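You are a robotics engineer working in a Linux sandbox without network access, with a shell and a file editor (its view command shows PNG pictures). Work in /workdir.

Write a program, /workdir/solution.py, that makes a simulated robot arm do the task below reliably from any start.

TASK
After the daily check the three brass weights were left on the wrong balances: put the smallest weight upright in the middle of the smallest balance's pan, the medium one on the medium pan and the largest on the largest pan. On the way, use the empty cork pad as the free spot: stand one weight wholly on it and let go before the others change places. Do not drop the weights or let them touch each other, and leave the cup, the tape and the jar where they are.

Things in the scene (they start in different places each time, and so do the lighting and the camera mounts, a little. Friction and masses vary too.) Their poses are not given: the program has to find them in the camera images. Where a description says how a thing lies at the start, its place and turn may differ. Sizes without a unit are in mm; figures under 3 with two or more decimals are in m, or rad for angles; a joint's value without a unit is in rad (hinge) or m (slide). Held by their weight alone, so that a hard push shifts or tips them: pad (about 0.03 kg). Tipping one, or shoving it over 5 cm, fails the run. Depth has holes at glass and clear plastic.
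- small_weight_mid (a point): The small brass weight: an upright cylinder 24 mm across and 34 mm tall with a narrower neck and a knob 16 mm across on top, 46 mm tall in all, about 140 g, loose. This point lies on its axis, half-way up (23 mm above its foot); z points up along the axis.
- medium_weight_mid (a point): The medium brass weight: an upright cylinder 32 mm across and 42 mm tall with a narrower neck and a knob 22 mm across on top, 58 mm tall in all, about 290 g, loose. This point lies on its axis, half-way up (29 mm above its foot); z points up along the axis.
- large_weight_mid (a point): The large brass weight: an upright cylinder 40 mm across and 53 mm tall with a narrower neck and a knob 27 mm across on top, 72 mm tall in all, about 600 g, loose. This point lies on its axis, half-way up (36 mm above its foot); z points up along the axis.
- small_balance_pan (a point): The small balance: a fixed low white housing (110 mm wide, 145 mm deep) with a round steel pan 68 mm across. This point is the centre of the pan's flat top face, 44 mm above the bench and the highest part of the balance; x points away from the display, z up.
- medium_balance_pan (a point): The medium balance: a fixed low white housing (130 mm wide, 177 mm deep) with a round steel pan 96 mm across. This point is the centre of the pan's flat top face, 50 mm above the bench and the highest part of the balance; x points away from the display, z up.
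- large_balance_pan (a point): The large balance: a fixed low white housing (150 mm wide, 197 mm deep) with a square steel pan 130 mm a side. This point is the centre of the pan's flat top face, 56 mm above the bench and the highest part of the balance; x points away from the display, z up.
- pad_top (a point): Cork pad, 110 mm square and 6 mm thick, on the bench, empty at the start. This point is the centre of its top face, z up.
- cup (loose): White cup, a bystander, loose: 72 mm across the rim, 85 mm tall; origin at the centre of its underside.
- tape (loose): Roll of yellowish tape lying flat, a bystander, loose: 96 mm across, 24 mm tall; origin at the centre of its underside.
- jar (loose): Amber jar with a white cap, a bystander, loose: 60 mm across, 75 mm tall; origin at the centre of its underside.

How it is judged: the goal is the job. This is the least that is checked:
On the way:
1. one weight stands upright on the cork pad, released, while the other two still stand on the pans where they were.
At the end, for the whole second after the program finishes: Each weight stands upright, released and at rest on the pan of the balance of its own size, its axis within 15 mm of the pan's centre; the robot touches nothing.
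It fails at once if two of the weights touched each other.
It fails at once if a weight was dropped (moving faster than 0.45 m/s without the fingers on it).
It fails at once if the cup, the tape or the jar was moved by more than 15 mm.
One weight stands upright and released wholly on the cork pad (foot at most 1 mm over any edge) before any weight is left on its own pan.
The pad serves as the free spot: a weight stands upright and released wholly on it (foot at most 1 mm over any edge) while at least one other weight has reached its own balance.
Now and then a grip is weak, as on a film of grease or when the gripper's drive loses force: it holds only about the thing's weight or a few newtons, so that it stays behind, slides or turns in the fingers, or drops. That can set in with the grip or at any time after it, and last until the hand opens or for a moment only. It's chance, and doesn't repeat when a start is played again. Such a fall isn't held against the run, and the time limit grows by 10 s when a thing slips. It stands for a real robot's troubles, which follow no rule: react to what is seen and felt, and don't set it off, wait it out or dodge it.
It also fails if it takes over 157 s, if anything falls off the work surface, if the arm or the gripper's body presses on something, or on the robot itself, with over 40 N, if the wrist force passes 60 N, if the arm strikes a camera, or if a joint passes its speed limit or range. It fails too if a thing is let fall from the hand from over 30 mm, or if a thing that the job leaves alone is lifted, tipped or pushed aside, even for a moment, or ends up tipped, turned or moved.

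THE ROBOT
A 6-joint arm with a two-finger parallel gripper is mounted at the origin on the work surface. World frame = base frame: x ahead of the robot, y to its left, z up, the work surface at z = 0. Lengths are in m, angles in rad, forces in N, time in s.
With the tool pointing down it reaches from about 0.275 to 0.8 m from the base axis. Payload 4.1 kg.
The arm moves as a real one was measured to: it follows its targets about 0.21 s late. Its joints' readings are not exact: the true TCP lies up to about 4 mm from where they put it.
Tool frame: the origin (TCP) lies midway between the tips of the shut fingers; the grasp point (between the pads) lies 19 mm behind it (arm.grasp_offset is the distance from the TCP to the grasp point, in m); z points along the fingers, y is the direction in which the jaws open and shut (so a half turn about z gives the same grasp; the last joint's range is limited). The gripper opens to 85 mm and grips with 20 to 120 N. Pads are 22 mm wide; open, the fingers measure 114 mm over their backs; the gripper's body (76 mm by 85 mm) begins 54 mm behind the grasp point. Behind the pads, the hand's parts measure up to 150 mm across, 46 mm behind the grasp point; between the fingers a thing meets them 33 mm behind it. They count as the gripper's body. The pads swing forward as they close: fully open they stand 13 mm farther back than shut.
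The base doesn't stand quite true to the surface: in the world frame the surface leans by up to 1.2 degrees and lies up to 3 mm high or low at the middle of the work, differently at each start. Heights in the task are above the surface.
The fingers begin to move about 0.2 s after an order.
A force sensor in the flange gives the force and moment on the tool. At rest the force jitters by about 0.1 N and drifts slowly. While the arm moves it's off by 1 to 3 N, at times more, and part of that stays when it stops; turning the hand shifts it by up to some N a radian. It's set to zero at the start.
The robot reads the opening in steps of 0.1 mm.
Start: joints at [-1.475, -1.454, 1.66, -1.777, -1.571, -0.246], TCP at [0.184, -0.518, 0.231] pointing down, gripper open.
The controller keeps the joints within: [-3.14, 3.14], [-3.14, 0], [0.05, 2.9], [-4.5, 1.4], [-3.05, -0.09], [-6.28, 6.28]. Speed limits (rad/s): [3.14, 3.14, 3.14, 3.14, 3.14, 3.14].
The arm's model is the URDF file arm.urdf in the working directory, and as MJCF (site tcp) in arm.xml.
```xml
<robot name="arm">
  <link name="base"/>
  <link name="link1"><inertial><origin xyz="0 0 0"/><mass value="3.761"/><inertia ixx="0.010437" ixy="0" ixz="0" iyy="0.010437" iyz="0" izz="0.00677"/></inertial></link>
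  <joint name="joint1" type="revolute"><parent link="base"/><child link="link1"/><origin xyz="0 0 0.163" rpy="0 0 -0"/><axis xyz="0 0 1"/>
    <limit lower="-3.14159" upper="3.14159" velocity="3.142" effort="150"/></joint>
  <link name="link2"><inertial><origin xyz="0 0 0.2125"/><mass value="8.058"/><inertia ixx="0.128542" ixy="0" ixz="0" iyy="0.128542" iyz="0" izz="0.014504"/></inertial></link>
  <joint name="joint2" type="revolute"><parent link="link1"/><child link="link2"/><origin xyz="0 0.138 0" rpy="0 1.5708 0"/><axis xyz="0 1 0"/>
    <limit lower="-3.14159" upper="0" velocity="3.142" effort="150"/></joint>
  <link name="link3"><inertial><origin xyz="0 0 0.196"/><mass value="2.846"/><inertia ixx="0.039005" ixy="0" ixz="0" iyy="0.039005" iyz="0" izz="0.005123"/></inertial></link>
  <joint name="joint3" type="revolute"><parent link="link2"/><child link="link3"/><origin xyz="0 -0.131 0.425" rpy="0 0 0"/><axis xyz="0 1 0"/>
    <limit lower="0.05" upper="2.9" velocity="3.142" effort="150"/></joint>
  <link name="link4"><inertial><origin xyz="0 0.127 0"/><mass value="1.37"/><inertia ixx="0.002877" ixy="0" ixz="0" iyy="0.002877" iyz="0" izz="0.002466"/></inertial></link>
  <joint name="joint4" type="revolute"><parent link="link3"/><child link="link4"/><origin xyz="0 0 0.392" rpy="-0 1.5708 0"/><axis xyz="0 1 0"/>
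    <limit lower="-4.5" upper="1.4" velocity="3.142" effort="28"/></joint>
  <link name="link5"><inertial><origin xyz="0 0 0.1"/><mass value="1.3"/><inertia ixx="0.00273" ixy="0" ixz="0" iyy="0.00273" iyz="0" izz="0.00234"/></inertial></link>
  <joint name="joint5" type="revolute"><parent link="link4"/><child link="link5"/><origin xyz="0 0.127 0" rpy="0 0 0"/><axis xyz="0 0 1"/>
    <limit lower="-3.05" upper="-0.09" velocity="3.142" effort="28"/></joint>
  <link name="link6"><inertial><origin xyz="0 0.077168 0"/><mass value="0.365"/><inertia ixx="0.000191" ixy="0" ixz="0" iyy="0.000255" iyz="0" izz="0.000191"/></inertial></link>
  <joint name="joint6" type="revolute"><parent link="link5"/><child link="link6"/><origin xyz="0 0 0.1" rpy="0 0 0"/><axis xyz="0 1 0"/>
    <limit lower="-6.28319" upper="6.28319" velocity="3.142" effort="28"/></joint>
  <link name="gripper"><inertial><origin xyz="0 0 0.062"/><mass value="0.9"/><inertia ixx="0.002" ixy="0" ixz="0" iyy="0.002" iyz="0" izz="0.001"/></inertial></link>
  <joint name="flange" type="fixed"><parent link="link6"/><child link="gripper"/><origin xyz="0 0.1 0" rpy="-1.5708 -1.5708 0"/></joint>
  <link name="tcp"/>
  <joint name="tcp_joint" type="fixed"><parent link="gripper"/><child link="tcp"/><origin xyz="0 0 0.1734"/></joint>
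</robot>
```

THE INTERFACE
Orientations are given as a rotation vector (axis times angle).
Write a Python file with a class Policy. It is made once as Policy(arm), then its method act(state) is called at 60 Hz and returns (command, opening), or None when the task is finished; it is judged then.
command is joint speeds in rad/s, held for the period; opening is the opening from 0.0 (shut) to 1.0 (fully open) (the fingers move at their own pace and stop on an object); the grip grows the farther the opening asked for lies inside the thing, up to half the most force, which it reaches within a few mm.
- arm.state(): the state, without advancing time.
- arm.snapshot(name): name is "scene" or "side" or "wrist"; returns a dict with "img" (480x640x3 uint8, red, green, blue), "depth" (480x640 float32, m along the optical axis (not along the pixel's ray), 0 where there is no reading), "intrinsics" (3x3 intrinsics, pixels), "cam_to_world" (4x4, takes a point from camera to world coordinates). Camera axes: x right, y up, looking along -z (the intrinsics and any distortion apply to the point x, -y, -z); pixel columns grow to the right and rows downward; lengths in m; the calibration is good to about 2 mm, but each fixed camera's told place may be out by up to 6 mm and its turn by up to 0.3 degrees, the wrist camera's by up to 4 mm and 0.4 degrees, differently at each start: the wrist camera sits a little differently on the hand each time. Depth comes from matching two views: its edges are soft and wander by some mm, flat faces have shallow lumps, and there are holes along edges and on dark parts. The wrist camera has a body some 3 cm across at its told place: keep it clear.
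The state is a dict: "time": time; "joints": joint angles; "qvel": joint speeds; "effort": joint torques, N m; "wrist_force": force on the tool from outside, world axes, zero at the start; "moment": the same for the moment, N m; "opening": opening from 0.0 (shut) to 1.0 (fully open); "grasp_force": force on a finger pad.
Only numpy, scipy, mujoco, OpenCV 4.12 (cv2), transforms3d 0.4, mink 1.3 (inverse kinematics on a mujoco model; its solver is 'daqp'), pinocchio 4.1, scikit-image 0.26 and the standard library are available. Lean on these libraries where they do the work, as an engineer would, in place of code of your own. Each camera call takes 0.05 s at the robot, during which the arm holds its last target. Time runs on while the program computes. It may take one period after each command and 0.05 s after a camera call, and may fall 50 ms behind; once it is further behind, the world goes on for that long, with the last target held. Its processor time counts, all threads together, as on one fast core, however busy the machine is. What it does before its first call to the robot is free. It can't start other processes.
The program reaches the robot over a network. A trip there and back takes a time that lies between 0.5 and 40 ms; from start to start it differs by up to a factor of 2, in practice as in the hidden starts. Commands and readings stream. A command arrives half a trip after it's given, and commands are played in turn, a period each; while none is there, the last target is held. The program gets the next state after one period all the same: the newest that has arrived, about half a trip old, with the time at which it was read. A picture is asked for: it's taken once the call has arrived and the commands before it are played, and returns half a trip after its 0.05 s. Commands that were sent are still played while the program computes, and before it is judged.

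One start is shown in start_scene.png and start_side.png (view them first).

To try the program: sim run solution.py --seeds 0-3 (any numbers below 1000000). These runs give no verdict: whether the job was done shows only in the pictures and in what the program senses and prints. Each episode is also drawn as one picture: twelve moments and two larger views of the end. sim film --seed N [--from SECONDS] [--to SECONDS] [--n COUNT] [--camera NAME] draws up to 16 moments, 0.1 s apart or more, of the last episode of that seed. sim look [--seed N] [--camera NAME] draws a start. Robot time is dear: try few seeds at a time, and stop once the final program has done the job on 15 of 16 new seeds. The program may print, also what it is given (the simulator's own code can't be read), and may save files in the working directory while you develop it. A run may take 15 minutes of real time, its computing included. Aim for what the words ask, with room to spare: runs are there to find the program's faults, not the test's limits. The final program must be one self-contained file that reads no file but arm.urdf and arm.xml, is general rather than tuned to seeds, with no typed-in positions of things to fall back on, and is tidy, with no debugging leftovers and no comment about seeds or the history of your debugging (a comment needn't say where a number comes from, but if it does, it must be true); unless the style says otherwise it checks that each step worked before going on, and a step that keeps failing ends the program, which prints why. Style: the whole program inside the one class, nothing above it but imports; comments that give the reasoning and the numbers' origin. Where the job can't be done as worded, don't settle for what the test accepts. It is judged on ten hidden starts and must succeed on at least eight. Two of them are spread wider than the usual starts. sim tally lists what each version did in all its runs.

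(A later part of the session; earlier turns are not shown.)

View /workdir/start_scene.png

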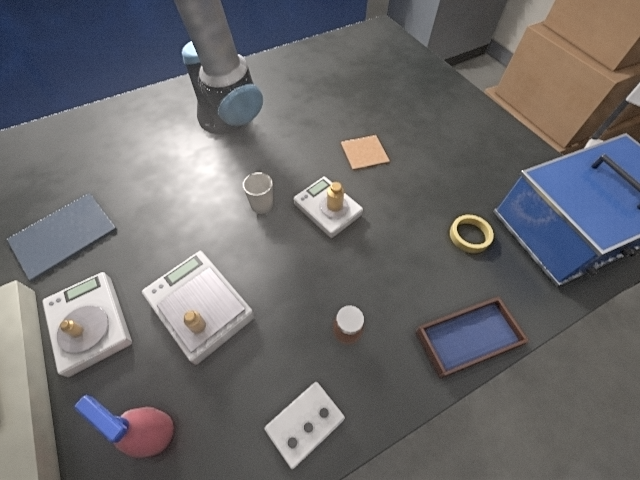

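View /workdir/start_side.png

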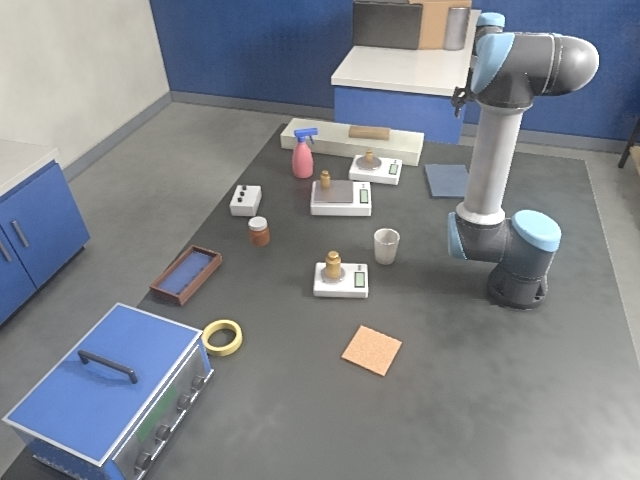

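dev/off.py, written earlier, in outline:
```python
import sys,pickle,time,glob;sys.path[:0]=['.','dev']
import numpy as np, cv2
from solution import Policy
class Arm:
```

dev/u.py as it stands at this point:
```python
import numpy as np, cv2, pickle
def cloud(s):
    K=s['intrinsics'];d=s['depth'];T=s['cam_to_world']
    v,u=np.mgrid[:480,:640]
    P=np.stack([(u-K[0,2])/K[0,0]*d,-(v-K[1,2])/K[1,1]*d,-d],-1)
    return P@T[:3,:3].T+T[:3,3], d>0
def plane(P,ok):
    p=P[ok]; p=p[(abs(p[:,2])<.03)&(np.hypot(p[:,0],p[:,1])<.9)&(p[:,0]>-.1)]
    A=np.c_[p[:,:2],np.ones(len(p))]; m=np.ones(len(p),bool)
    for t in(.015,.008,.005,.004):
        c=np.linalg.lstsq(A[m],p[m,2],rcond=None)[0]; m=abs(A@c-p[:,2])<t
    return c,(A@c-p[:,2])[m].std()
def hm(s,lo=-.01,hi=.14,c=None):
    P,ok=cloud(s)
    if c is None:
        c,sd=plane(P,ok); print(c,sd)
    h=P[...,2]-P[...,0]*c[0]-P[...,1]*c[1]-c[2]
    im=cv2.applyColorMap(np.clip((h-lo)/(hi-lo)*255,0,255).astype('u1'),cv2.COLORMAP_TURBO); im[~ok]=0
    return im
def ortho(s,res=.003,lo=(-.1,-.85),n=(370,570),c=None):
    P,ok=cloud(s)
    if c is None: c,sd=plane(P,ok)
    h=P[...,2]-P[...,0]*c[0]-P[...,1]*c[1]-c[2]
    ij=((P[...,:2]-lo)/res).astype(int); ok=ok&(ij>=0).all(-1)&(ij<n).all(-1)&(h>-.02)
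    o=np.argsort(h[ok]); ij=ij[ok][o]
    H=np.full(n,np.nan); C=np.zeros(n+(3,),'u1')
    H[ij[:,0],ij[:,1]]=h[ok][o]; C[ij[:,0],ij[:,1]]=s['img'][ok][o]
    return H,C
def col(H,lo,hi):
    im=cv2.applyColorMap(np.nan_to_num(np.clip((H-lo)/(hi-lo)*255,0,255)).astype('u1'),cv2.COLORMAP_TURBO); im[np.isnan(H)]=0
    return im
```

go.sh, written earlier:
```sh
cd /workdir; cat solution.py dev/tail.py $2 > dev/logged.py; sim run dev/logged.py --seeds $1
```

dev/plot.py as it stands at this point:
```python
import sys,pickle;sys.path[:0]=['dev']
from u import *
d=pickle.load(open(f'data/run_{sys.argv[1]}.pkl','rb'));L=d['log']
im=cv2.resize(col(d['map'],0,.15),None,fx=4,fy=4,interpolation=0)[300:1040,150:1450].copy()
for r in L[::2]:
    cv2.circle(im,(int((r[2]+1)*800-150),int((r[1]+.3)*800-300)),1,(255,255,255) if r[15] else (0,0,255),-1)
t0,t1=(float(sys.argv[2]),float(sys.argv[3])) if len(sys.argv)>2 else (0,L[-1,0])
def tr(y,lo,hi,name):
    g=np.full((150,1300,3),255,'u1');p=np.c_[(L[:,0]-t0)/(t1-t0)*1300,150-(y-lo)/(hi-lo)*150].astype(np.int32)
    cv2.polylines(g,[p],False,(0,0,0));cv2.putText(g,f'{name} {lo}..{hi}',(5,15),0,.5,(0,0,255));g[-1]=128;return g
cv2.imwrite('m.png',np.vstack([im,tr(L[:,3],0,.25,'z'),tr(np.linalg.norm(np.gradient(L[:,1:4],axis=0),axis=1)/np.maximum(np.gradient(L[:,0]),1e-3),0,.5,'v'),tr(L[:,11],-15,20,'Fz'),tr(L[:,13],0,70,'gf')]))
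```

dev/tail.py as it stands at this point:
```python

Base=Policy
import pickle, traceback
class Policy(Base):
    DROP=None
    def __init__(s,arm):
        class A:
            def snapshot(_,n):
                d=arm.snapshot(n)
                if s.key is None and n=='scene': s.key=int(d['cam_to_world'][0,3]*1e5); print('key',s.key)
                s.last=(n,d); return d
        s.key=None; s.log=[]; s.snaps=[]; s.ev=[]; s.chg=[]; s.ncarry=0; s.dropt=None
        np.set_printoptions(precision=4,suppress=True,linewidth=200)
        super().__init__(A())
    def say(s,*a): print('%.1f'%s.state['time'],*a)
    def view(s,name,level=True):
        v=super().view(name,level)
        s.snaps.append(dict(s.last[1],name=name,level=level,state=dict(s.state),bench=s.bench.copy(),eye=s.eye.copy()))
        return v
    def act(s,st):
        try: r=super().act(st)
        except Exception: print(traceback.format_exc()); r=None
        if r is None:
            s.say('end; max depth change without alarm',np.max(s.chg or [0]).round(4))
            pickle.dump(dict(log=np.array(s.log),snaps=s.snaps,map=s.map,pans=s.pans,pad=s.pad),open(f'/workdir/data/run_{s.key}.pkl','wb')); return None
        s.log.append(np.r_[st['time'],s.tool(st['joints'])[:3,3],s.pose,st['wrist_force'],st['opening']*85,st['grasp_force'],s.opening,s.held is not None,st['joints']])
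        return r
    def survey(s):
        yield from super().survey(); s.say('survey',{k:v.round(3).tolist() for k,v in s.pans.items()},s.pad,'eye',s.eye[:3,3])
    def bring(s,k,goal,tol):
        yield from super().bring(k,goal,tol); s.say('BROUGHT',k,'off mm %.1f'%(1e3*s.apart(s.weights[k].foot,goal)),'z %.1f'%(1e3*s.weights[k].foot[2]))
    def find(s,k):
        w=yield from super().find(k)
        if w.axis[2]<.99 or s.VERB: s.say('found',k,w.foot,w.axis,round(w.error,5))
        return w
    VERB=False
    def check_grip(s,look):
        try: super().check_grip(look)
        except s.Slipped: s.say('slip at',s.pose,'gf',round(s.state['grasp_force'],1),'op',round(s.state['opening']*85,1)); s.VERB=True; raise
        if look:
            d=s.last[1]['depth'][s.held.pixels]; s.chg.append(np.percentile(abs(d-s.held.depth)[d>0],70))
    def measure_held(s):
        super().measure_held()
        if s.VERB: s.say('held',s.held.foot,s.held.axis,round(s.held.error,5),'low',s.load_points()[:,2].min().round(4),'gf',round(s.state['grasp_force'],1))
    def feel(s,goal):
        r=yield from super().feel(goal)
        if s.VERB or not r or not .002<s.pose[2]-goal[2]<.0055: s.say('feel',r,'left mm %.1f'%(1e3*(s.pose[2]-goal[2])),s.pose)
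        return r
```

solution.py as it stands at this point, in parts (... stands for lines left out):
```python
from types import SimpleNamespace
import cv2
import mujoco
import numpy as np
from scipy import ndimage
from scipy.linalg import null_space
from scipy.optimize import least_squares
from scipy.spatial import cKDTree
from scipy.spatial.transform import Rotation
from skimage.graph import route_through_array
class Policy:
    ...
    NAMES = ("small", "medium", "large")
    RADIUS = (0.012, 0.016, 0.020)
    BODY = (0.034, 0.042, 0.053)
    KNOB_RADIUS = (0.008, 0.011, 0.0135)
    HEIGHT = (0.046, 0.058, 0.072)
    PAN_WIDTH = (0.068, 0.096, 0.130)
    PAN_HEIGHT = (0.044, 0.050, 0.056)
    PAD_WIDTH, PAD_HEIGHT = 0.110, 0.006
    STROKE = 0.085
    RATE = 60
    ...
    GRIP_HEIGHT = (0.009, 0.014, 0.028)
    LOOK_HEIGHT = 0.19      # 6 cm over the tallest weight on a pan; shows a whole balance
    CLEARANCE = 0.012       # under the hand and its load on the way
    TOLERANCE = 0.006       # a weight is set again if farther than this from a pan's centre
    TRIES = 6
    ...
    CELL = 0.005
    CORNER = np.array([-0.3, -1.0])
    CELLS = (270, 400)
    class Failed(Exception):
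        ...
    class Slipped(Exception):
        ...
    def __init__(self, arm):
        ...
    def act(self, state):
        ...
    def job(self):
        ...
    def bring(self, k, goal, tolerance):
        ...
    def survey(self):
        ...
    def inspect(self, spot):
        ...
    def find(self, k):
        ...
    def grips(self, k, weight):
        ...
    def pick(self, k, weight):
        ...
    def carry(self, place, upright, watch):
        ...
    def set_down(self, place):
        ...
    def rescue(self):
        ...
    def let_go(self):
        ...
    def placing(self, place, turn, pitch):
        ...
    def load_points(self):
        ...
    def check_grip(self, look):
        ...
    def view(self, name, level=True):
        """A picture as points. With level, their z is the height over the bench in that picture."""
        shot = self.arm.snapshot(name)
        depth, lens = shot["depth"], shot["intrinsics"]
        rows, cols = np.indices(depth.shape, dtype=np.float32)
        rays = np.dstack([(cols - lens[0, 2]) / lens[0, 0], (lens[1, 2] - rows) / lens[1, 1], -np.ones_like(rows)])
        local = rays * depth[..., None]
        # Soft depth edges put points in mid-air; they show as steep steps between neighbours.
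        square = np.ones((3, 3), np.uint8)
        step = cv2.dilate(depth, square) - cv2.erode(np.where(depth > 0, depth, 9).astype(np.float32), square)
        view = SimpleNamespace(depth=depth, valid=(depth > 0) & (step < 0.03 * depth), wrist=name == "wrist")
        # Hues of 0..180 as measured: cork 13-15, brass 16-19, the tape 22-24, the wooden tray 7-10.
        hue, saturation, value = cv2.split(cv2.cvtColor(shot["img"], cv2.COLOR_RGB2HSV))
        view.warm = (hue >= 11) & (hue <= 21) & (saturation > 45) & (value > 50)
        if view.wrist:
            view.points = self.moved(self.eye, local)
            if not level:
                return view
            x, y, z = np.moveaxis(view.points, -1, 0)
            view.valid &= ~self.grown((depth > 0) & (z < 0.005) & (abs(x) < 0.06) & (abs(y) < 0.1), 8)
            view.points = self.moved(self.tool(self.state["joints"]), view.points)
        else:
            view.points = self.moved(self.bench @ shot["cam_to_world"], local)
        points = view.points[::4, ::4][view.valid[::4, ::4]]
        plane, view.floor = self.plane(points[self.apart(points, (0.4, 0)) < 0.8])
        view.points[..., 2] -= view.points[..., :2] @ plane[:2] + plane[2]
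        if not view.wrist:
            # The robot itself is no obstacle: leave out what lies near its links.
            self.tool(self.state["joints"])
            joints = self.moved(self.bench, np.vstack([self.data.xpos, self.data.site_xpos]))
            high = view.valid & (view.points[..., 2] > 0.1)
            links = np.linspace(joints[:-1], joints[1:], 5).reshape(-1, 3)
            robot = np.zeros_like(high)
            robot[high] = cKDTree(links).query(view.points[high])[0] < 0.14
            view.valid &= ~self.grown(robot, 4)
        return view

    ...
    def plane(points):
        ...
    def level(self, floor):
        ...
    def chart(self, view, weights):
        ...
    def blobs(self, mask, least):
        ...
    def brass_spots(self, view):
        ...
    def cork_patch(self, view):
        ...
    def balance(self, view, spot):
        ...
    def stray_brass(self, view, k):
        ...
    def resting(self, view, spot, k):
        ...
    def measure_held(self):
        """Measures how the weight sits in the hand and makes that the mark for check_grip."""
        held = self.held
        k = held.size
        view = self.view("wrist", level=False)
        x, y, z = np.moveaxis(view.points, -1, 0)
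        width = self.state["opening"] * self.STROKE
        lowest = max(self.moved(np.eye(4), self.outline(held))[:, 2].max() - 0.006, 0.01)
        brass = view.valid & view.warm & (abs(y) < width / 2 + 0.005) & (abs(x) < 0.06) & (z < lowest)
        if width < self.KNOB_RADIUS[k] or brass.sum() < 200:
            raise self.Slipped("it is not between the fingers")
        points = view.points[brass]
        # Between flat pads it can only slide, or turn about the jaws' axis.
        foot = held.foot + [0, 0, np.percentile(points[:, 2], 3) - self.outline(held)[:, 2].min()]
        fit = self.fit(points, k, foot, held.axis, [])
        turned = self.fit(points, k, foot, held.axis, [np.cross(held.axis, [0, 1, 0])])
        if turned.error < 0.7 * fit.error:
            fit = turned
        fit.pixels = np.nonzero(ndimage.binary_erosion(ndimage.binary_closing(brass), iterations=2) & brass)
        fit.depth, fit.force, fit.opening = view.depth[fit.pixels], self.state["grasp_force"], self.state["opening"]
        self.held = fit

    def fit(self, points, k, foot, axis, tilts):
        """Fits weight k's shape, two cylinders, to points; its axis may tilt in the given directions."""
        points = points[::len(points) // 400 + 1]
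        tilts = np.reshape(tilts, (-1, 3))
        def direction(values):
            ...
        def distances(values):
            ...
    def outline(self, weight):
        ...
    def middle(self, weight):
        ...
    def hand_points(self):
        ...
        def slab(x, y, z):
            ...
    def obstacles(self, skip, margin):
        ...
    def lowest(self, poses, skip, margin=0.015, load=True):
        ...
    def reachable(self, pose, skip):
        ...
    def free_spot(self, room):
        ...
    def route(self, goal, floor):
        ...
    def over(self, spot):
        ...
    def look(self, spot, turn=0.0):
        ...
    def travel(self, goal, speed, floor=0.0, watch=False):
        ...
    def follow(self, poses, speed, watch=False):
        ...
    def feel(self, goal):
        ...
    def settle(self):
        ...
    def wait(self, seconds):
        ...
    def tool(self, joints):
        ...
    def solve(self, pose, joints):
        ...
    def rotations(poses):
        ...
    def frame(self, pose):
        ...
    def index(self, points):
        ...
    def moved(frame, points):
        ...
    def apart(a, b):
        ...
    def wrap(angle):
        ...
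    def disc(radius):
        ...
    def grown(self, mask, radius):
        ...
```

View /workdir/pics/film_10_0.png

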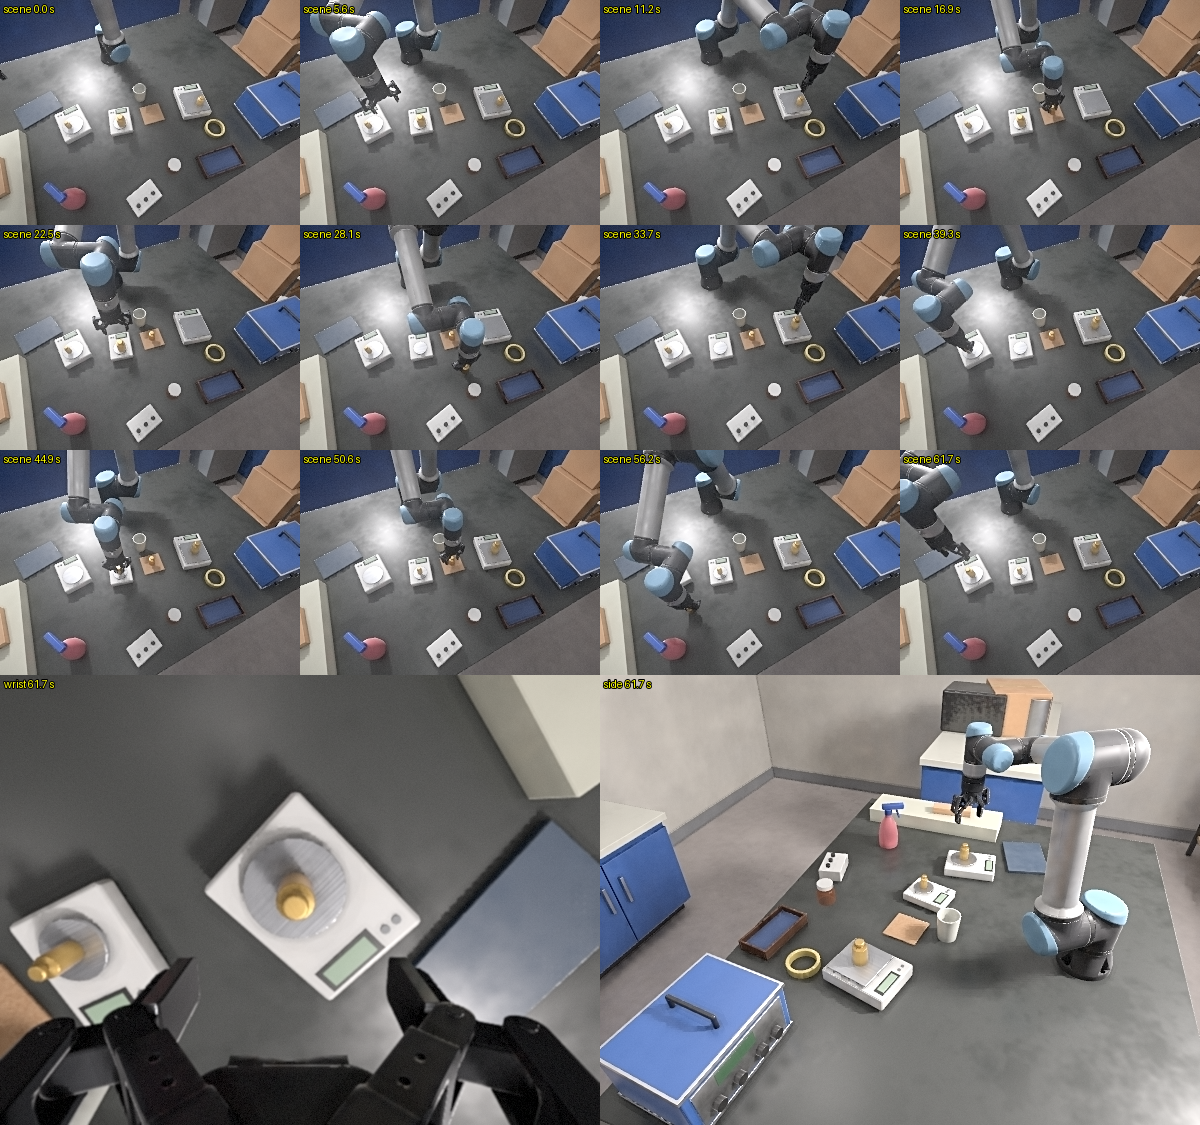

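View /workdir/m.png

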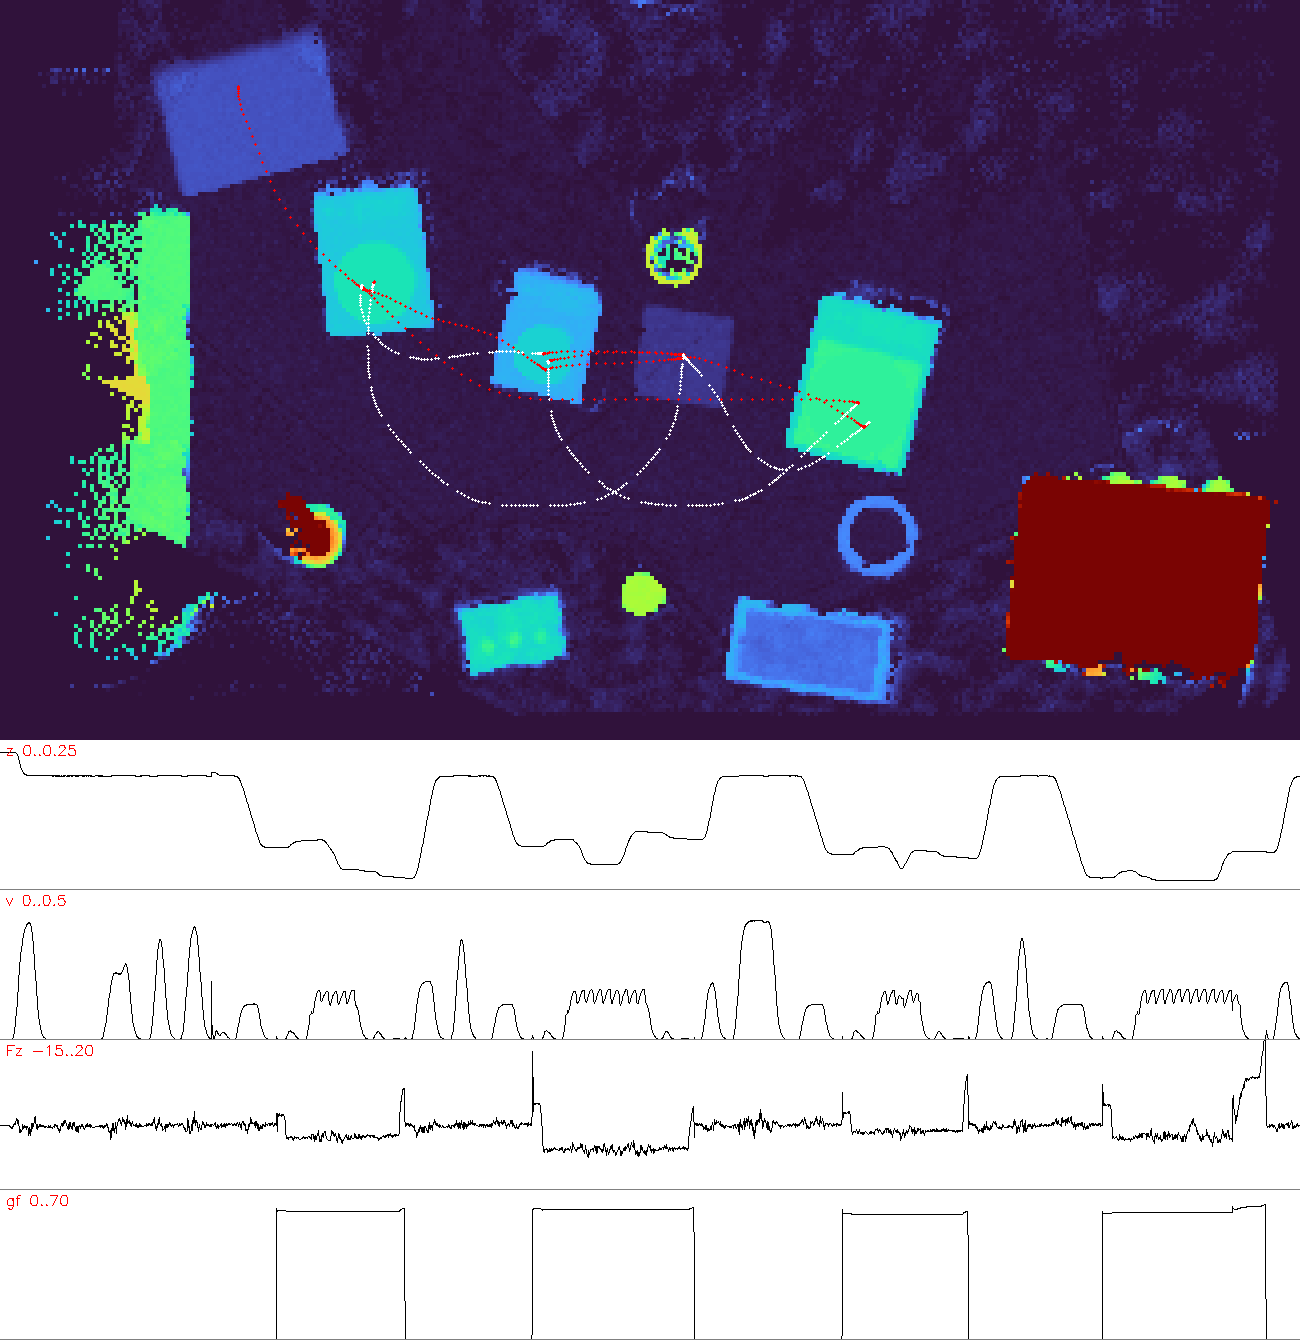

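```bash
cd /workdir; cat > dev/held.py <<'E'
import sys,pickle;sys.path[:0]=['.','dev']
from off import *
from types import SimpleNamespace as S
d=pickle.load(open(f'data/run_{sys.argv[1]}.pkl','rb'));ims=[]
a=Arm();p=Policy(a)
for s in d['snaps']:
    if s['level']: continue
    a.d={'wrist':s};p.state=s['state'];p.eye=s['eye'];p.bench=s['bench']
    k=int(np.argmin(abs(np.array(p.RADIUS)*2-p.state['opening']*.085-.001)))
    p.held=S(size=k,foot=np.array([0,0,p.GRIP_HEIGHT[k]]),axis=np.array([0,0,-1.]))
    im=s['img'][...,::-1].copy()
    try:
        p.measure_held();print('%.1f'%p.state['time'],k,p.held.foot,p.held.axis,p.held.error)
        m=im.copy();m[p.held.pixels]=(0,255,0)
    except Exception as e: print(repr(e));m=im
    ims.append(np.vstack([im[200:420,210:410],m[200:420,210:410]]))
cv2.imwrite('m.png',np.hstack(ims))
E
python3 dev/held.py 92229
```

View /workdir/m.png

```text
13.0 1 [0.     0.0001 0.0136] [ 0.  0. -1.] 0.0006306677714216228
17.1 1 [ 0.0003 -0.0001  0.0132] [ 0.  0. -1.] 0.002551543174402107
24.9 2 [ 0.0003 -0.0003  0.028 ] [ 0.  0. -1.] 0.000585584695106897
30.5 2 [0.0003 0.     0.0279] [ 0.  0. -1.] 0.0006977473446602282
39.3 0 [ 0.0002 -0.0002  0.0089] [ 0.  0. -1.] 0.0004572443399479247
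43.1 0 [ 0.0001 -0.0001  0.0088] [ 0.  0. -1.] 0.0005033757139948463
51.4 1 [-0.0006  0.0004  0.0011] [ 0.  0. -1.] 0.0038448472515340785
58.0 1 [ 0.0001 -0.      0.0139] [ 0.  0. -1.] 0.0005196257035964754
```

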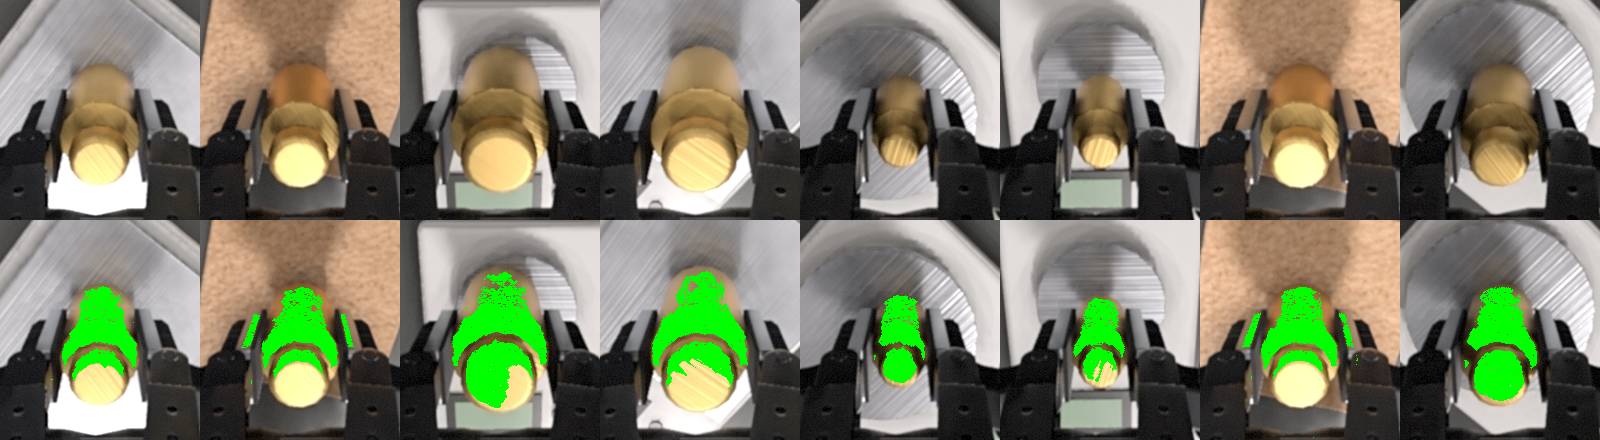

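```bash
cd /workdir; python3 - <<'E'
s=open('solution.py').read()
a=s.index("        width = self.state[\"opening\"] * self.STROKE\n        lowest = max(")
b=s.index("    def fit(")
s=s[:a]+'''        width = self.state["opening"] * self.STROKE
        # Whatever is between the pads and off the ground is the weight; only near
        # the palm, 52 mm behind the TCP, does it take colour to tell them apart.
        mask = view.valid & (abs(y) < width / 2 - 0.003) & (abs(x) < 0.06) & (z < 0.05) & (view.warm | (z > -0.04))
        points = self.moved(self.tool(self.state["joints"]), view.points[mask])
        mask[mask] = points[:, 2] > ndimage.maximum_filter(self.map, 3)[self.index(points)] + 0.006
        if width < self.KNOB_RADIUS[k] or mask.sum() < 150:
            raise self.Slipped("it is not between the fingers")
        points = view.points[mask]
        # Between flat pads it can only slide, or turn about the jaws' axis.
        slid = np.array([0, 0, np.percentile(points[:, 2], 3) - self.outline(held)[:, 2].min()])
        fit, turned = (min((self.fit(points, k, foot, held.axis, tilts) for foot in (held.foot, held.foot + slid)),
                           key=lambda fit: fit.error) for tilts in ([], [np.cross(held.axis, [0, 1, 0])]))
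        if turned.error < 0.7 * fit.error:
            fit = turned
        fit.pixels = np.nonzero(ndimage.binary_erosion(ndimage.binary_closing(mask), iterations=2) & mask)
        fit.depth, fit.force, fit.opening = view.depth[fit.pixels], self.state["grasp_force"], self.state["opening"]
        self.held = fit

'''+s[b:]
s=s.replace('''        hue, saturation, value = cv2.split(cv2.cvtColor(shot["img"], cv2.COLOR_RGB2HSV))
        view.warm = (hue >= 11) & (hue <= 21) & (saturation > 45) & (value > 50)
''','''        # Where the red channel is overexposed they pale towards yellow, 30.
        hue, saturation, value = cv2.split(cv2.cvtColor(shot["img"], cv2.COLOR_RGB2HSV))
        view.warm = (hue >= 11) & (value > 45) & np.where(value > 240, (hue <= 32) & (saturation > 35),
                                                          (hue <= 21) & (saturation > 45))
''')
open('solution.py','w').write(s)
E
sed -i 's/^a=Arm();p=Policy(a)/a=Arm();p=Policy(a);p.map=d["map"]/' dev/held.py
python3 dev/held.py 93686; python3 dev/held.py 92229;  python3 dev/off.py | grep -E "^(scene|side)" | cut -c1-8,100-
python3 - <<'E'
s=open('/workdir/dev/tail.py').read()
s=s.replace("if s.VERB: s.say('held'","if s.VERB or s.held.error>.0009 or abs(s.held.foot[2]-s.GRIP_HEIGHT[s.held.size])>.002: s.say('held'")
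open('/workdir/dev/tail.py','w').write(s)
E
bash dev/go.sh 2-9
```

```text
16.0 1 [0.0005 0.0003 0.0143] [ 0.  0. -1.] 0.0005513136311238886
21.7 1 [0.0005 0.0004 0.0145] [ 0.  0. -1.] 0.0016128505284524037
31.5 2 [ 0.0001 -0.0001  0.0284] [ 0.  0. -1.] 0.0005517893706879023
35.8 2 [-0.0001  0.0003  0.0284] [ 0.  0. -1.] 0.0005486608864942283
43.8 0 [-0.     -0.      0.0085] [ 0.  0. -1.] 0.0004542623045030382
49.6 0 [-0.      0.0001  0.0085] [ 0.  0. -1.] 0.0004791949350533417
59.3 1 [0.0004 0.     0.0139] [ 0.  0. -1.] 0.0017929360159459748
63.9 1 [ 0.0004 -0.      0.0141] [ 0.  0. -1.] 0.0005388924185337151
13.0 1 [0.0001 0.0002 0.0141] [ 0.  0. -1.] 0.0005420806806662688
17.1 1 [ 0.0002 -0.      0.0139] [ 0.  0. -1.] 0.0015854167536090346
24.9 2 [0.0002 0.0003 0.028 ] [ 0.  0. -1.] 0.0005750595157894736
30.5 2 [0.0003 0.0007 0.0281] [ 0.  0. -1.] 0.0006261188227128039
39.3 0 [ 0.0001 -0.0001  0.009 ] [ 0.  0. -1.] 0.00046855265128032173
43.1 0 [0.0002 0.0001 0.0092] [ 0.  0. -1.] 0.0004567338874544354
51.4 1 [-0.0001  0.0005  0.0138] [ 0.  0. -1.] 0.0021022012449960392
58.0 1 [0.0001 0.0003 0.014 ] [ 0.  0. -1.] 0.0005495754643825365
scene 3 83])] namespace(centre=array([0.3842, 0.463 ]), size=0.12552347779273987)
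side 3 [3])] namespace(centre=array([0.3854, 0.458 ]), size=0.1196470782160759)
scene 3 )] namespace(centre=array([ 0.3993, -0.2977]), size=0.11687076091766357)
side 3 [] namespace(centre=array([ 0.3953, -0.3013]), size=0.12358413636684418)
scene 3 8 ])] namespace(centre=array([0.5173, 0.0414]), size=0.11807331442832947)
side 3 [6])] namespace(centre=array([0.5221, 0.0378]), size=0.12487383931875229)
scene 3 81])] namespace(centre=array([0.5261, 0.2229]), size=0.11869464814662933)
side 3 [7])] namespace(centre=array([0.5308, 0.2197]), size=0.12217268347740173)
scene 3 )] namespace(centre=array([ 0.6948, -0.0397]), size=0.11982724070549011)
side 3 [] namespace(centre=array([ 0.7051, -0.0486]), size=0.13059577345848083)
seed 2: ran (68.5 s, 1.03 s of it while the program computed)
  peaks (forces smoothed over 0.04 s; joint_speed as a share of its limit): {'wrist_N': 7.78, 'joint_speed': 0.48}
  printed:
    key 93866
    10.1 survey {0: [0.616, -0.219, 0.044], 1: [0.65, 0.112, 0.05], 2: [0.513, 0.374, 0.056]} [ 0.4754 -0.3167  0.006 ] eye [ 0.0741  0.0044 -0.1426]
    15.6 slip at [ 0.6144 -0.218   0.0724  0.      0.    ] gf 30.5 op 38.8
    The large weight is not held well (the grip's force fell); taking it anew.
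    15.8 held [0.0002 0.0007 0.0277] [ 0.0011  0.0001 -1.    ] 0.00074 low 0.0448 gf 13.3
    17.6 found 2 [ 0.6142 -0.2192  0.0444] [0. 0. 1.] 0.00064
    20.3 held [0.0003 0.     0.0282] [ 0.001   0.0002 -1.    ] 0.00082 low 0.0446 gf 61.7
    23.3 held [ 0.0002 -0.0001  0.0281] [ 0.001   0.0002 -1.    ] 0.00143 low 0.0177 gf 60.9
    24.8 feel True left mm 4.2 [ 0.4752 -0.3167  0.0343  0.     -0.001 ]
    26.7 found 2 [ 0.4751 -0.3171  0.0063] [0. 0. 1.] 0.00073
    26.7 BROUGHT 2 off mm 0.5 z 6.3
    29.0 found 0 [0.6684 0.0966 0.0499] [0. 0. 1.] 0.00064
    31.4 held [-0.0003  0.0002  0.0084] [ 0.0006  0.0001 -1.    ] 0.00051 low 0.0508 gf 59.5
    35.5 held [-0.0003  0.0002  0.0086] [ 0.0006  0.0001 -1.    ] 0.00049 low 0.0557 gf 59.1
    37.1 feel True left mm 3.5 [ 0.6161 -0.2187  0.0521  0.     -0.0006]
    38.9 found 0 [ 0.6156 -0.2191  0.044 ] [0. 0. 1.] 0.00062
    38.9 BROUGHT 0 off mm 0.4 z 44.0
    41.6 found 1 [0.5335 0.3958 0.0562] [0. 0. 1.] 0.00059
    44.3 held [ 0.0002 -0.0001  0.0139] [ 0.0007  0.0002 -1.    ] 0.00055 low 0.0566 gf 60.1
    48.6 held [0.0002 0.0002 0.0139] [ 0.0007  0.0002 -1.    ] 0.00057 low 0.0617 gf 59.5
    50.1 feel True left mm 3.8 [ 0.6499  0.1123  0.0637  0.     -0.0007]
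    51.9 found 1 [0.6499 0.1119 0.0501] [0. 0. 1.] 0.00065
    51.9 BROUGHT 1 off mm 0.3 z 50.1
    54.2 found 2 [ 0.4755 -0.3164  0.0062] [0. 0. 1.] 0.0007
    57.2 held [0.0001 0.0003 0.0279] [ 0.0008  0.0004 -1.    ] 0.00124 low 0.0067 gf 60.8
    63.9 held [0.0001 0.0006 0.028 ] [ 0.0008  0.0004 -1.    ] 0.00055 low 0.0672 gf 60.8
    65.4 feel True left mm 4.3 [ 0.5126  0.374   0.0843  0.     -0.0008]
    67.1 found 2 [0.5126 0.3735 0.0563] [0. 0. 1.] 0.00069
    67.1 BROUGHT 2 off mm 0.4 z 56.3
    Done: each weight was seen upright in the middle of its own pan.
    67.1 end; max depth change without alarm 0.001
seed 3: ran (63.65 s, 0.92 s of it while the program computed)
  peaks (forces smoothed over 0.04 s; joint_speed as a share of its limit): {'wrist_N': 14.5, 'joint_speed': 0.47}
  printed:
    key 92549
    10.0 survey {0: [0.553, -0.221, 0.044], 1: [0.524, 0.046, 0.05], 2: [0.479, 0.357, 0.056]} [ 0.3924 -0.2954  0.006 ] eye [ 0.0703  0.005  -0.1426]
    22.1 BROUGHT 2 off mm 0.5 z 6.0
    34.0 BROUGHT 0 off mm 0.4 z 43.7
    47.1 BROUGHT 1 off mm 0.4 z 49.7
    62.3 BROUGHT 2 off mm 1.2 z 56.0
    Done: each weight was seen upright in the middle of its own pan.
    62.3 end; max depth change without alarm 0.001
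seed 4: ran (19.02 s, 0.45 s of it while the program computed)
  peaks (forces smoothed over 0.04 s; joint_speed as a share of its limit): {'wrist_N': 61.66, 'joint_speed': 0.49}
  printed:
    key 94701
    10.1 survey {0: [0.449, -0.305, 0.044], 1: [0.551, 0.106, 0.05], 2: [0.436, 0.444, 0.056]} [ 0.6979 -0.0418  0.006 ] eye [ 0.0704  0.0051 -0.1426]
    18.2 held [ 0.0146  0.0004 -0.0274] [ 0.0005  0.0002 -1.    ] 0.00542 low 0.0537 gf 58.9
    Giving up: the hand ran into something
    18.9 end; max depth change without alarm 0.001
seed 5: ran (76.65 s, 0.82 s of it while the program computed)
  peaks (forces smoothed over 0.04 s; joint_speed as a share of its limit): {'wrist_N': 12.06, 'joint_speed': 0.48}
  printed:
    key 92862
    10.6 survey {2: [0.479, -0.436, 0.056], 1: [0.66, -0.236, 0.05], 0: [0.371, 0.438, 0.044]} [0.5254 0.2201 0.006 ] eye [ 0.0679  0.0037 -0.1426]
    21.3 held [-0.0002 -0.0002  0.0085] [ 0.0005  0.0001 -1.    ] 0.0009 low 0.0181 gf 59.0
    24.9 BROUGHT 0 off mm 0.7 z 6.0
    36.9 BROUGHT 1 off mm 1.1 z 50.4
    46.8 slip at [ 0.4741  0.0142  0.0459  0.     -0.0005] gf 68.7 op 37.7
    The large weight is not held well (it moved between the fingers); taking it anew.
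    47.3 held [0.     0.0003 0.032 ] [ 0.0011  0.0004 -1.    ] 0.00085 low 0.0137 gf 68.7
    47.6 held [-0.      0.0005  0.032 ] [ 0.0011  0.0004 -1.    ] 0.00093 low 0.0135 gf 68.7
    49.2 feel True left mm 3.6 [ 0.4725  0.013   0.0322  0.     -0.0005]
    51.2 found 2 [0.4731 0.0114 0.0004] [0. 0. 1.] 0.00065
    54.3 held [-0.0007  0.0003  0.0278] [ 0.0011  0.0002 -1.    ] 0.00074 low 0.0009 gf 61.3
    59.3 held [-0.0007  0.0002  0.028 ] [ 0.0011  0.0002 -1.    ] 0.00056 low 0.0671 gf 60.8
    60.8 feel True left mm 4.1 [ 0.4793 -0.4363  0.0841  0.     -0.0011]
    62.5 found 2 [ 0.4787 -0.4357  0.0564] [0. 0. 1.] 0.00065
    62.5 BROUGHT 2 off mm 0.3 z 56.4
    65.3 found 0 [0.5263 0.2197 0.0061] [0. 0. 1.] 0.00062
    68.1 held [-0.0003  0.0001  0.0084] [ 0.0005  0.0002 -1.    ] 0.00074 low 0.0069 gf 58.6
    71.8 held [-0.0002 -0.0002  0.0084] [ 0.0005  0.0002 -1.    ] 0.00044 low 0.0559 gf 58.7
    73.4 feel True left mm 3.6 [ 0.371   0.4384  0.052   0.     -0.0005]
    75.3 found 0 [0.3719 0.4379 0.0441] [0. 0. 1.] 0.00063
    75.3 BROUGHT 0 off mm 1.3 z 44.1
    Done: each weight was seen upright in the middle of its own pan.
    75.3 end; max depth change without alarm 0.001
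seed 6: ran (62.77 s, 0.81 s of it while the program computed)
  peaks (forces smoothed over 0.04 s; joint_speed as a share of its limit): {'wrist_N': 15.36, 'joint_speed': 0.47}
  printed:
    key 93452
    9.9 survey {1: [0.597, -0.25, 0.05], 0: [0.604, 0.211, 0.044], 2: [0.384, 0.382, 0.056]} [ 0.4086 -0.2999  0.006 ] eye [ 0.0713  0.0036 -0.1426]
    23.2 BROUGHT 1 off mm 0.9 z 6.3
    35.6 BROUGHT 2 off mm 1.0 z 57.1
    49.1 BROUGHT 0 off mm 0.4 z 44.5
    61.4 BROUGHT 1 off mm 0.6 z 50.7
    Done: each weight was seen upright in the middle of its own pan.
    61.4 end; max depth change without alarm 0.001
seed 7: stopped at 77.53 s: the program stopped with an error, or used up its computing time (77.53 s, 0.82 s of it while the program computed)
  peaks (forces smoothed over 0.04 s; joint_speed as a share of its limit): {'wrist_N': 10.0, 'joint_speed': 0.48}
  printed:
    Traceback (most recent call last):
      File "/workdir/dev/logged.py", line 871, in act
        pickle.dump(dict(log=np.array(s.log),snaps=s.snaps,map=s.map,pans=s.pans,pad=s.pad),open(f'/workdir/data/run_{s.key}.pkl','wb')); return None
        ~~~~~~~~~~~^^^^^^^^^^^^^^^^^^^^^^^^^^^^^^^^^^^^^^^^^^^^^^^^^^^^^^^^^^^^^^^^^^^^^^^^^^^^^^^^^^^^^^^^^^^^^^^^^^^^^^^^^^^^^^^^^^^^^
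    OSError: [Errno 27] File too large
    key 90940
    10.4 survey {2: [0.566, -0.4, 0.056], 1: [0.686, -0.103, 0.05], 0: [0.497, 0.104, 0.044]} [0.4872 0.4179 0.006 ] eye [ 0.0722  0.0063 -0.1426]
    15.6 slip at [ 0.7011 -0.1052  0.0591  0.      0.    ] gf 20.0 op 23.0
    The small weight is not held well (the grip's force fell); taking it anew.
    15.8 held [0.0005 0.0007 0.0078] [ 0.0005  0.0001 -1.    ] 0.00044 low 0.0512 gf 3.2
    18.1 found 0 [ 0.7007 -0.1064  0.05  ] [0. 0. 1.] 0.00059
    20.9 held [0.0007 0.0008 0.0081] [ 0.0005  0.0001 -1.    ] 0.00047 low 0.0512 gf 59.4
    26.7 held [0.0007 0.0006 0.008 ] [ 0.0005  0.0001 -1.    ] 0.00186 low 0.018 gf 59.1
    28.2 feel True left mm 4.0 [ 0.4863  0.4179  0.014   0.     -0.0005]
    30.6 found 0 [0.4885 0.4177 0.006 ] [0. 0. 1.] 0.00064
    30.6 BROUGHT 0 off mm 1.3 z 6.0
    33.9 found 1 [ 0.5771 -0.4002  0.0562] [0. 0. 1.] 0.00066
    36.6 held [0.0005 0.0007 0.0144] [ 0.0007  0.0001 -1.    ] 0.00053 low 0.0562 gf 60.0
    40.8 held [0.0004 0.0005 0.0144] [ 0.0007  0.0001 -1.    ] 0.0005 low 0.0616 gf 59.5
    42.3 feel True left mm 4.3 [ 0.6856 -0.1024  0.0646  0.     -0.0007]
    44.1 found 1 [ 0.6852 -0.1035  0.0502] [0. 0. 1.] 0.00068
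    44.1 BROUGHT 1 off mm 0.9 z 50.2
    45.9 found 2 [0.4962 0.1129 0.0443] [0. 0. 1.] 0.00064
    48.2 held [0.0002 0.0005 0.028 ] [ 0.0012  0.0001 -1.    ] 0.00055 low 0.0447 gf 60.6
    49.2 slip at [0.4962 0.1129 0.0843 0.     0.    ] gf 60.5 op 37.2
    The large weight is not held well (it moved between the fingers); taking it anew.
    49.4 held [0.0002 0.0008 0.0393] [ 0.0012  0.0001 -1.    ] 0.00055 low 0.0446 gf 60.5
    51.5 found 2 [0.4958 0.1121 0.0444] [0. 0. 1.] 0.00061
    54.2 held [0.0006 0.0005 0.0282] [ 0.0011  0.0001 -1.    ] 0.00062 low 0.0446 gf 61.3
    59.8 held [0.0005 0.0008 0.0283] [ 0.0011  0.0001 -1.    ] 0.0006 low 0.0671 gf 60.8
    61.3 feel True left mm 4.0 [ 0.5657 -0.3989  0.0843  0.     -0.0011]
    63.3 found 2 [ 0.5651 -0.4002  0.0564] [0. 0. 1.] 0.00064
    63.3 BROUGHT 2 off mm 0.6 z 56.4
    66.5 found 0 [0.4891 0.4178 0.006 ] [0. 0. 1.] 0.00072
    69.7 held [-0.0011  0.0005  0.0081] [ 0.0005  0.0001 -1.    ] 0.0018 low 0.0071 gf 58.7
    73.6 held [-0.001   0.0007  0.0082] [ 0.0005  0.0001 -1.    ] 0.00046 low 0.0558 gf 53.5
    75.3 feel True left mm 3.5 [ 0.4974  0.1053  0.0517  0.     -0.0005]
    77.5 found 0 [0.4961 0.1034 0.044 ] [0. 0. 1.] 0.00056
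    77.5 BROUGHT 0 off mm 1.1 z 44.0
    Done: each weight was seen upright in the middle of its own pan.
    77.5 end; max depth change without alarm 0.0018
seed 8: ran (68.75 s, 0.94 s of it while the program computed)
  peaks (forces smoothed over 0.04 s; joint_speed as a share of its limit): {'wrist_N': 16.87, 'joint_speed': 0.47}
  printed:
    key 96038
    10.1 survey {1: [0.653, -0.199, 0.05], 0: [0.472, 0.075, 0.044], 2: [0.437, 0.372, 0.056]} [ 0.3586 -0.3344  0.006 ] eye [ 0.072   0.0051 -0.1426]
    24.2 BROUGHT 0 off mm 1.6 z 5.7
    40.3 BROUGHT 1 off mm 0.8 z 50.0
    52.5 BROUGHT 2 off mm 0.8 z 56.2
    67.4 BROUGHT 0 off mm 1.0 z 44.0
    Done: each weight was seen upright in the middle of its own pan.
    67.4 end; max depth change without alarm 0.001
seed 9: ran (24.22 s, 0.46 s of it while the program computed)
  peaks (forces smoothed over 0.04 s; joint_speed as a share of its limit): {'wrist_N': 62.32, 'joint_speed': 0.47}
  printed:
    key 93950
    10.5 survey {0: [0.519, -0.362, 0.044], 1: [0.54, -0.201, 0.05], 2: [0.48, 0.461, 0.056]} [0.6018 0.0244 0.006 ] eye [ 0.0698  0.003  -0.1426]
    14.2 slip at [0.491  0.4403 0.07   0.     0.    ] gf 25.5 op 31.0
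    The medium weight is not held well (the grip's force fell); taking it anew.
    14.4 held [-0.0002 -0.0002  0.014 ] [ 0.0008  0.0001 -1.    ] 0.00055 low 0.0562 gf 15.6
    16.2 found 1 [0.491  0.4404 0.056 ] [0. 0. 1.] 0.00062
    18.6 held [-0.0001 -0.0001  0.0142] [ 0.0007  0.0001 -1.    ] 0.00053 low 0.0562 gf 59.9
    23.4 held [ 0.0001  0.0095 -0.0185] [ 0.0007  0.0001 -1.    ] 0.00601 low 0.0505 gf 59.4
    Giving up: the hand ran into something
    24.1 end; max depth change without alarm 0.001
seed 2 drawn, picture: /workdir/pics/film_18_2.png
seed 3 drawn, picture: /workdir/pics/film_18_3.png
seed 4 drawn, picture: /workdir/pics/film_18_4.png
seed 5 drawn, picture: /workdir/pics/film_18_5.png
seed 6 drawn, picture: /workdir/pics/film_18_6.png
seed 7 drawn, picture: /workdir/pics/film_18_7.png
seed 8 drawn, picture: /workdir/pics/film_18_8.png
seed 9 drawn, picture: /workdir/pics/film_18_9.png
8 run
```

```bash
cd /workdir; python3 dev/held.py 94701; cp m.png a.png; python3 dev/held.py 93950; python3 -c "
import cv2,numpy as np,pickle,sys
sys.path.append('dev')
from u import *
a=np.hstack([cv2.imread('a.png'),cv2.imread('m.png')])
r=[]
for k in (94701,93950):
    s=pickle.load(open(f'data/run_{k}.pkl','rb'))['snaps'][-1];d=s['depth'].copy();d[d==0]=np.nan
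    r.append(cv2.resize(col(d[200:420,210:410],.1,.2),None,fx=2,fy=2,interpolation=0))
cv2.imwrite('m.png',np.hstack([a]+r))"
```

View /workdir/m.png

```text
15.0 0 [-0.      0.0005  0.0084] [ 0.  0. -1.] 0.0004432091535961876
18.2 0 [ 0.0146  0.0004 -0.0274] [ 0.  0. -1.] 0.005419515582735991
14.1 1 [-0.0001 -0.0001  0.0143] [ 0.  0. -1.] 0.0005407687597651167
14.4 1 [-0.0002 -0.0002  0.014 ] [ 0.  0. -1.] 0.0005499494012084832
18.6 1 [-0.0001 -0.0002  0.0142] [ 0.  0. -1.] 0.0005272597357518042
23.4 1 [ 0.      0.0095 -0.0185] [ 0.  0. -1.] 0.006011992689818512
```

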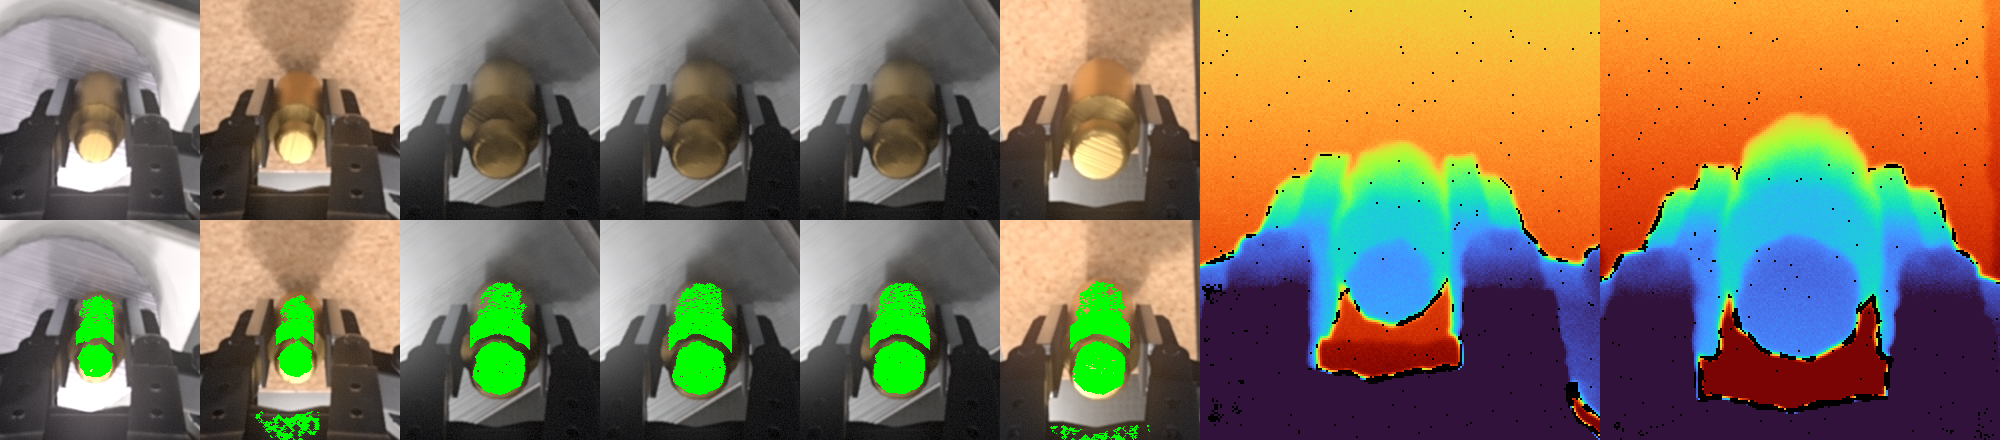

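```bash
cd /workdir; python3 - <<'E'
import sys,pickle,glob;sys.path[:0]=['.','dev']
from off import *
a=Arm();p=Policy(a)
for f in sorted(glob.glob('data/run_*')):
    try:d=pickle.load(open(f,'rb'))
    except Exception: continue
    s=[s for s in d['snaps'] if not s['level']][0]
    a.d={'wrist':s};p.state=s['state'];p.eye=s['eye']
    v=p.view('wrist',False);x,y,z=np.moveaxis(v.points,-1,0)
    m=v.valid&(abs(y)<.008)&(z<-.046); 
    print(f,m.sum(),np.percentile(z[m],[50,95,99.9]),np.percentile(x[m],[1,50,99]))
E
```

```text
data/run_92229.pkl 3037 [-0.0861 -0.0772 -0.0746] [0.0099 0.0114 0.0191]
data/run_92549.pkl 3290 [-0.0875 -0.0784 -0.0755] [0.0102 0.0116 0.0129]
data/run_92862.pkl 3940 [-0.0868 -0.076  -0.0723] [0.0101 0.0114 0.0198]
data/run_93452.pkl 2742 [-0.0881 -0.0789 -0.0763] [0.0104 0.0117 0.0129]
data/run_93686.pkl 3163 [-0.0862 -0.0772 -0.0748] [0.0111 0.0125 0.0137]
data/run_93866.pkl 3207 [-0.0849 -0.0758 -0.0732] [0.0105 0.0118 0.013 ]
data/run_93950.pkl 3244 [-0.0867 -0.0775 -0.0749] [0.009  0.0103 0.0115]
data/run_94701.pkl 4250 [-0.0861 -0.0748 -0.0707] [0.0107 0.012  0.0207]
data/run_96038.pkl 2793 [-0.0867 -0.0771 -0.0748] [0.0105 0.0119 0.0204]
```

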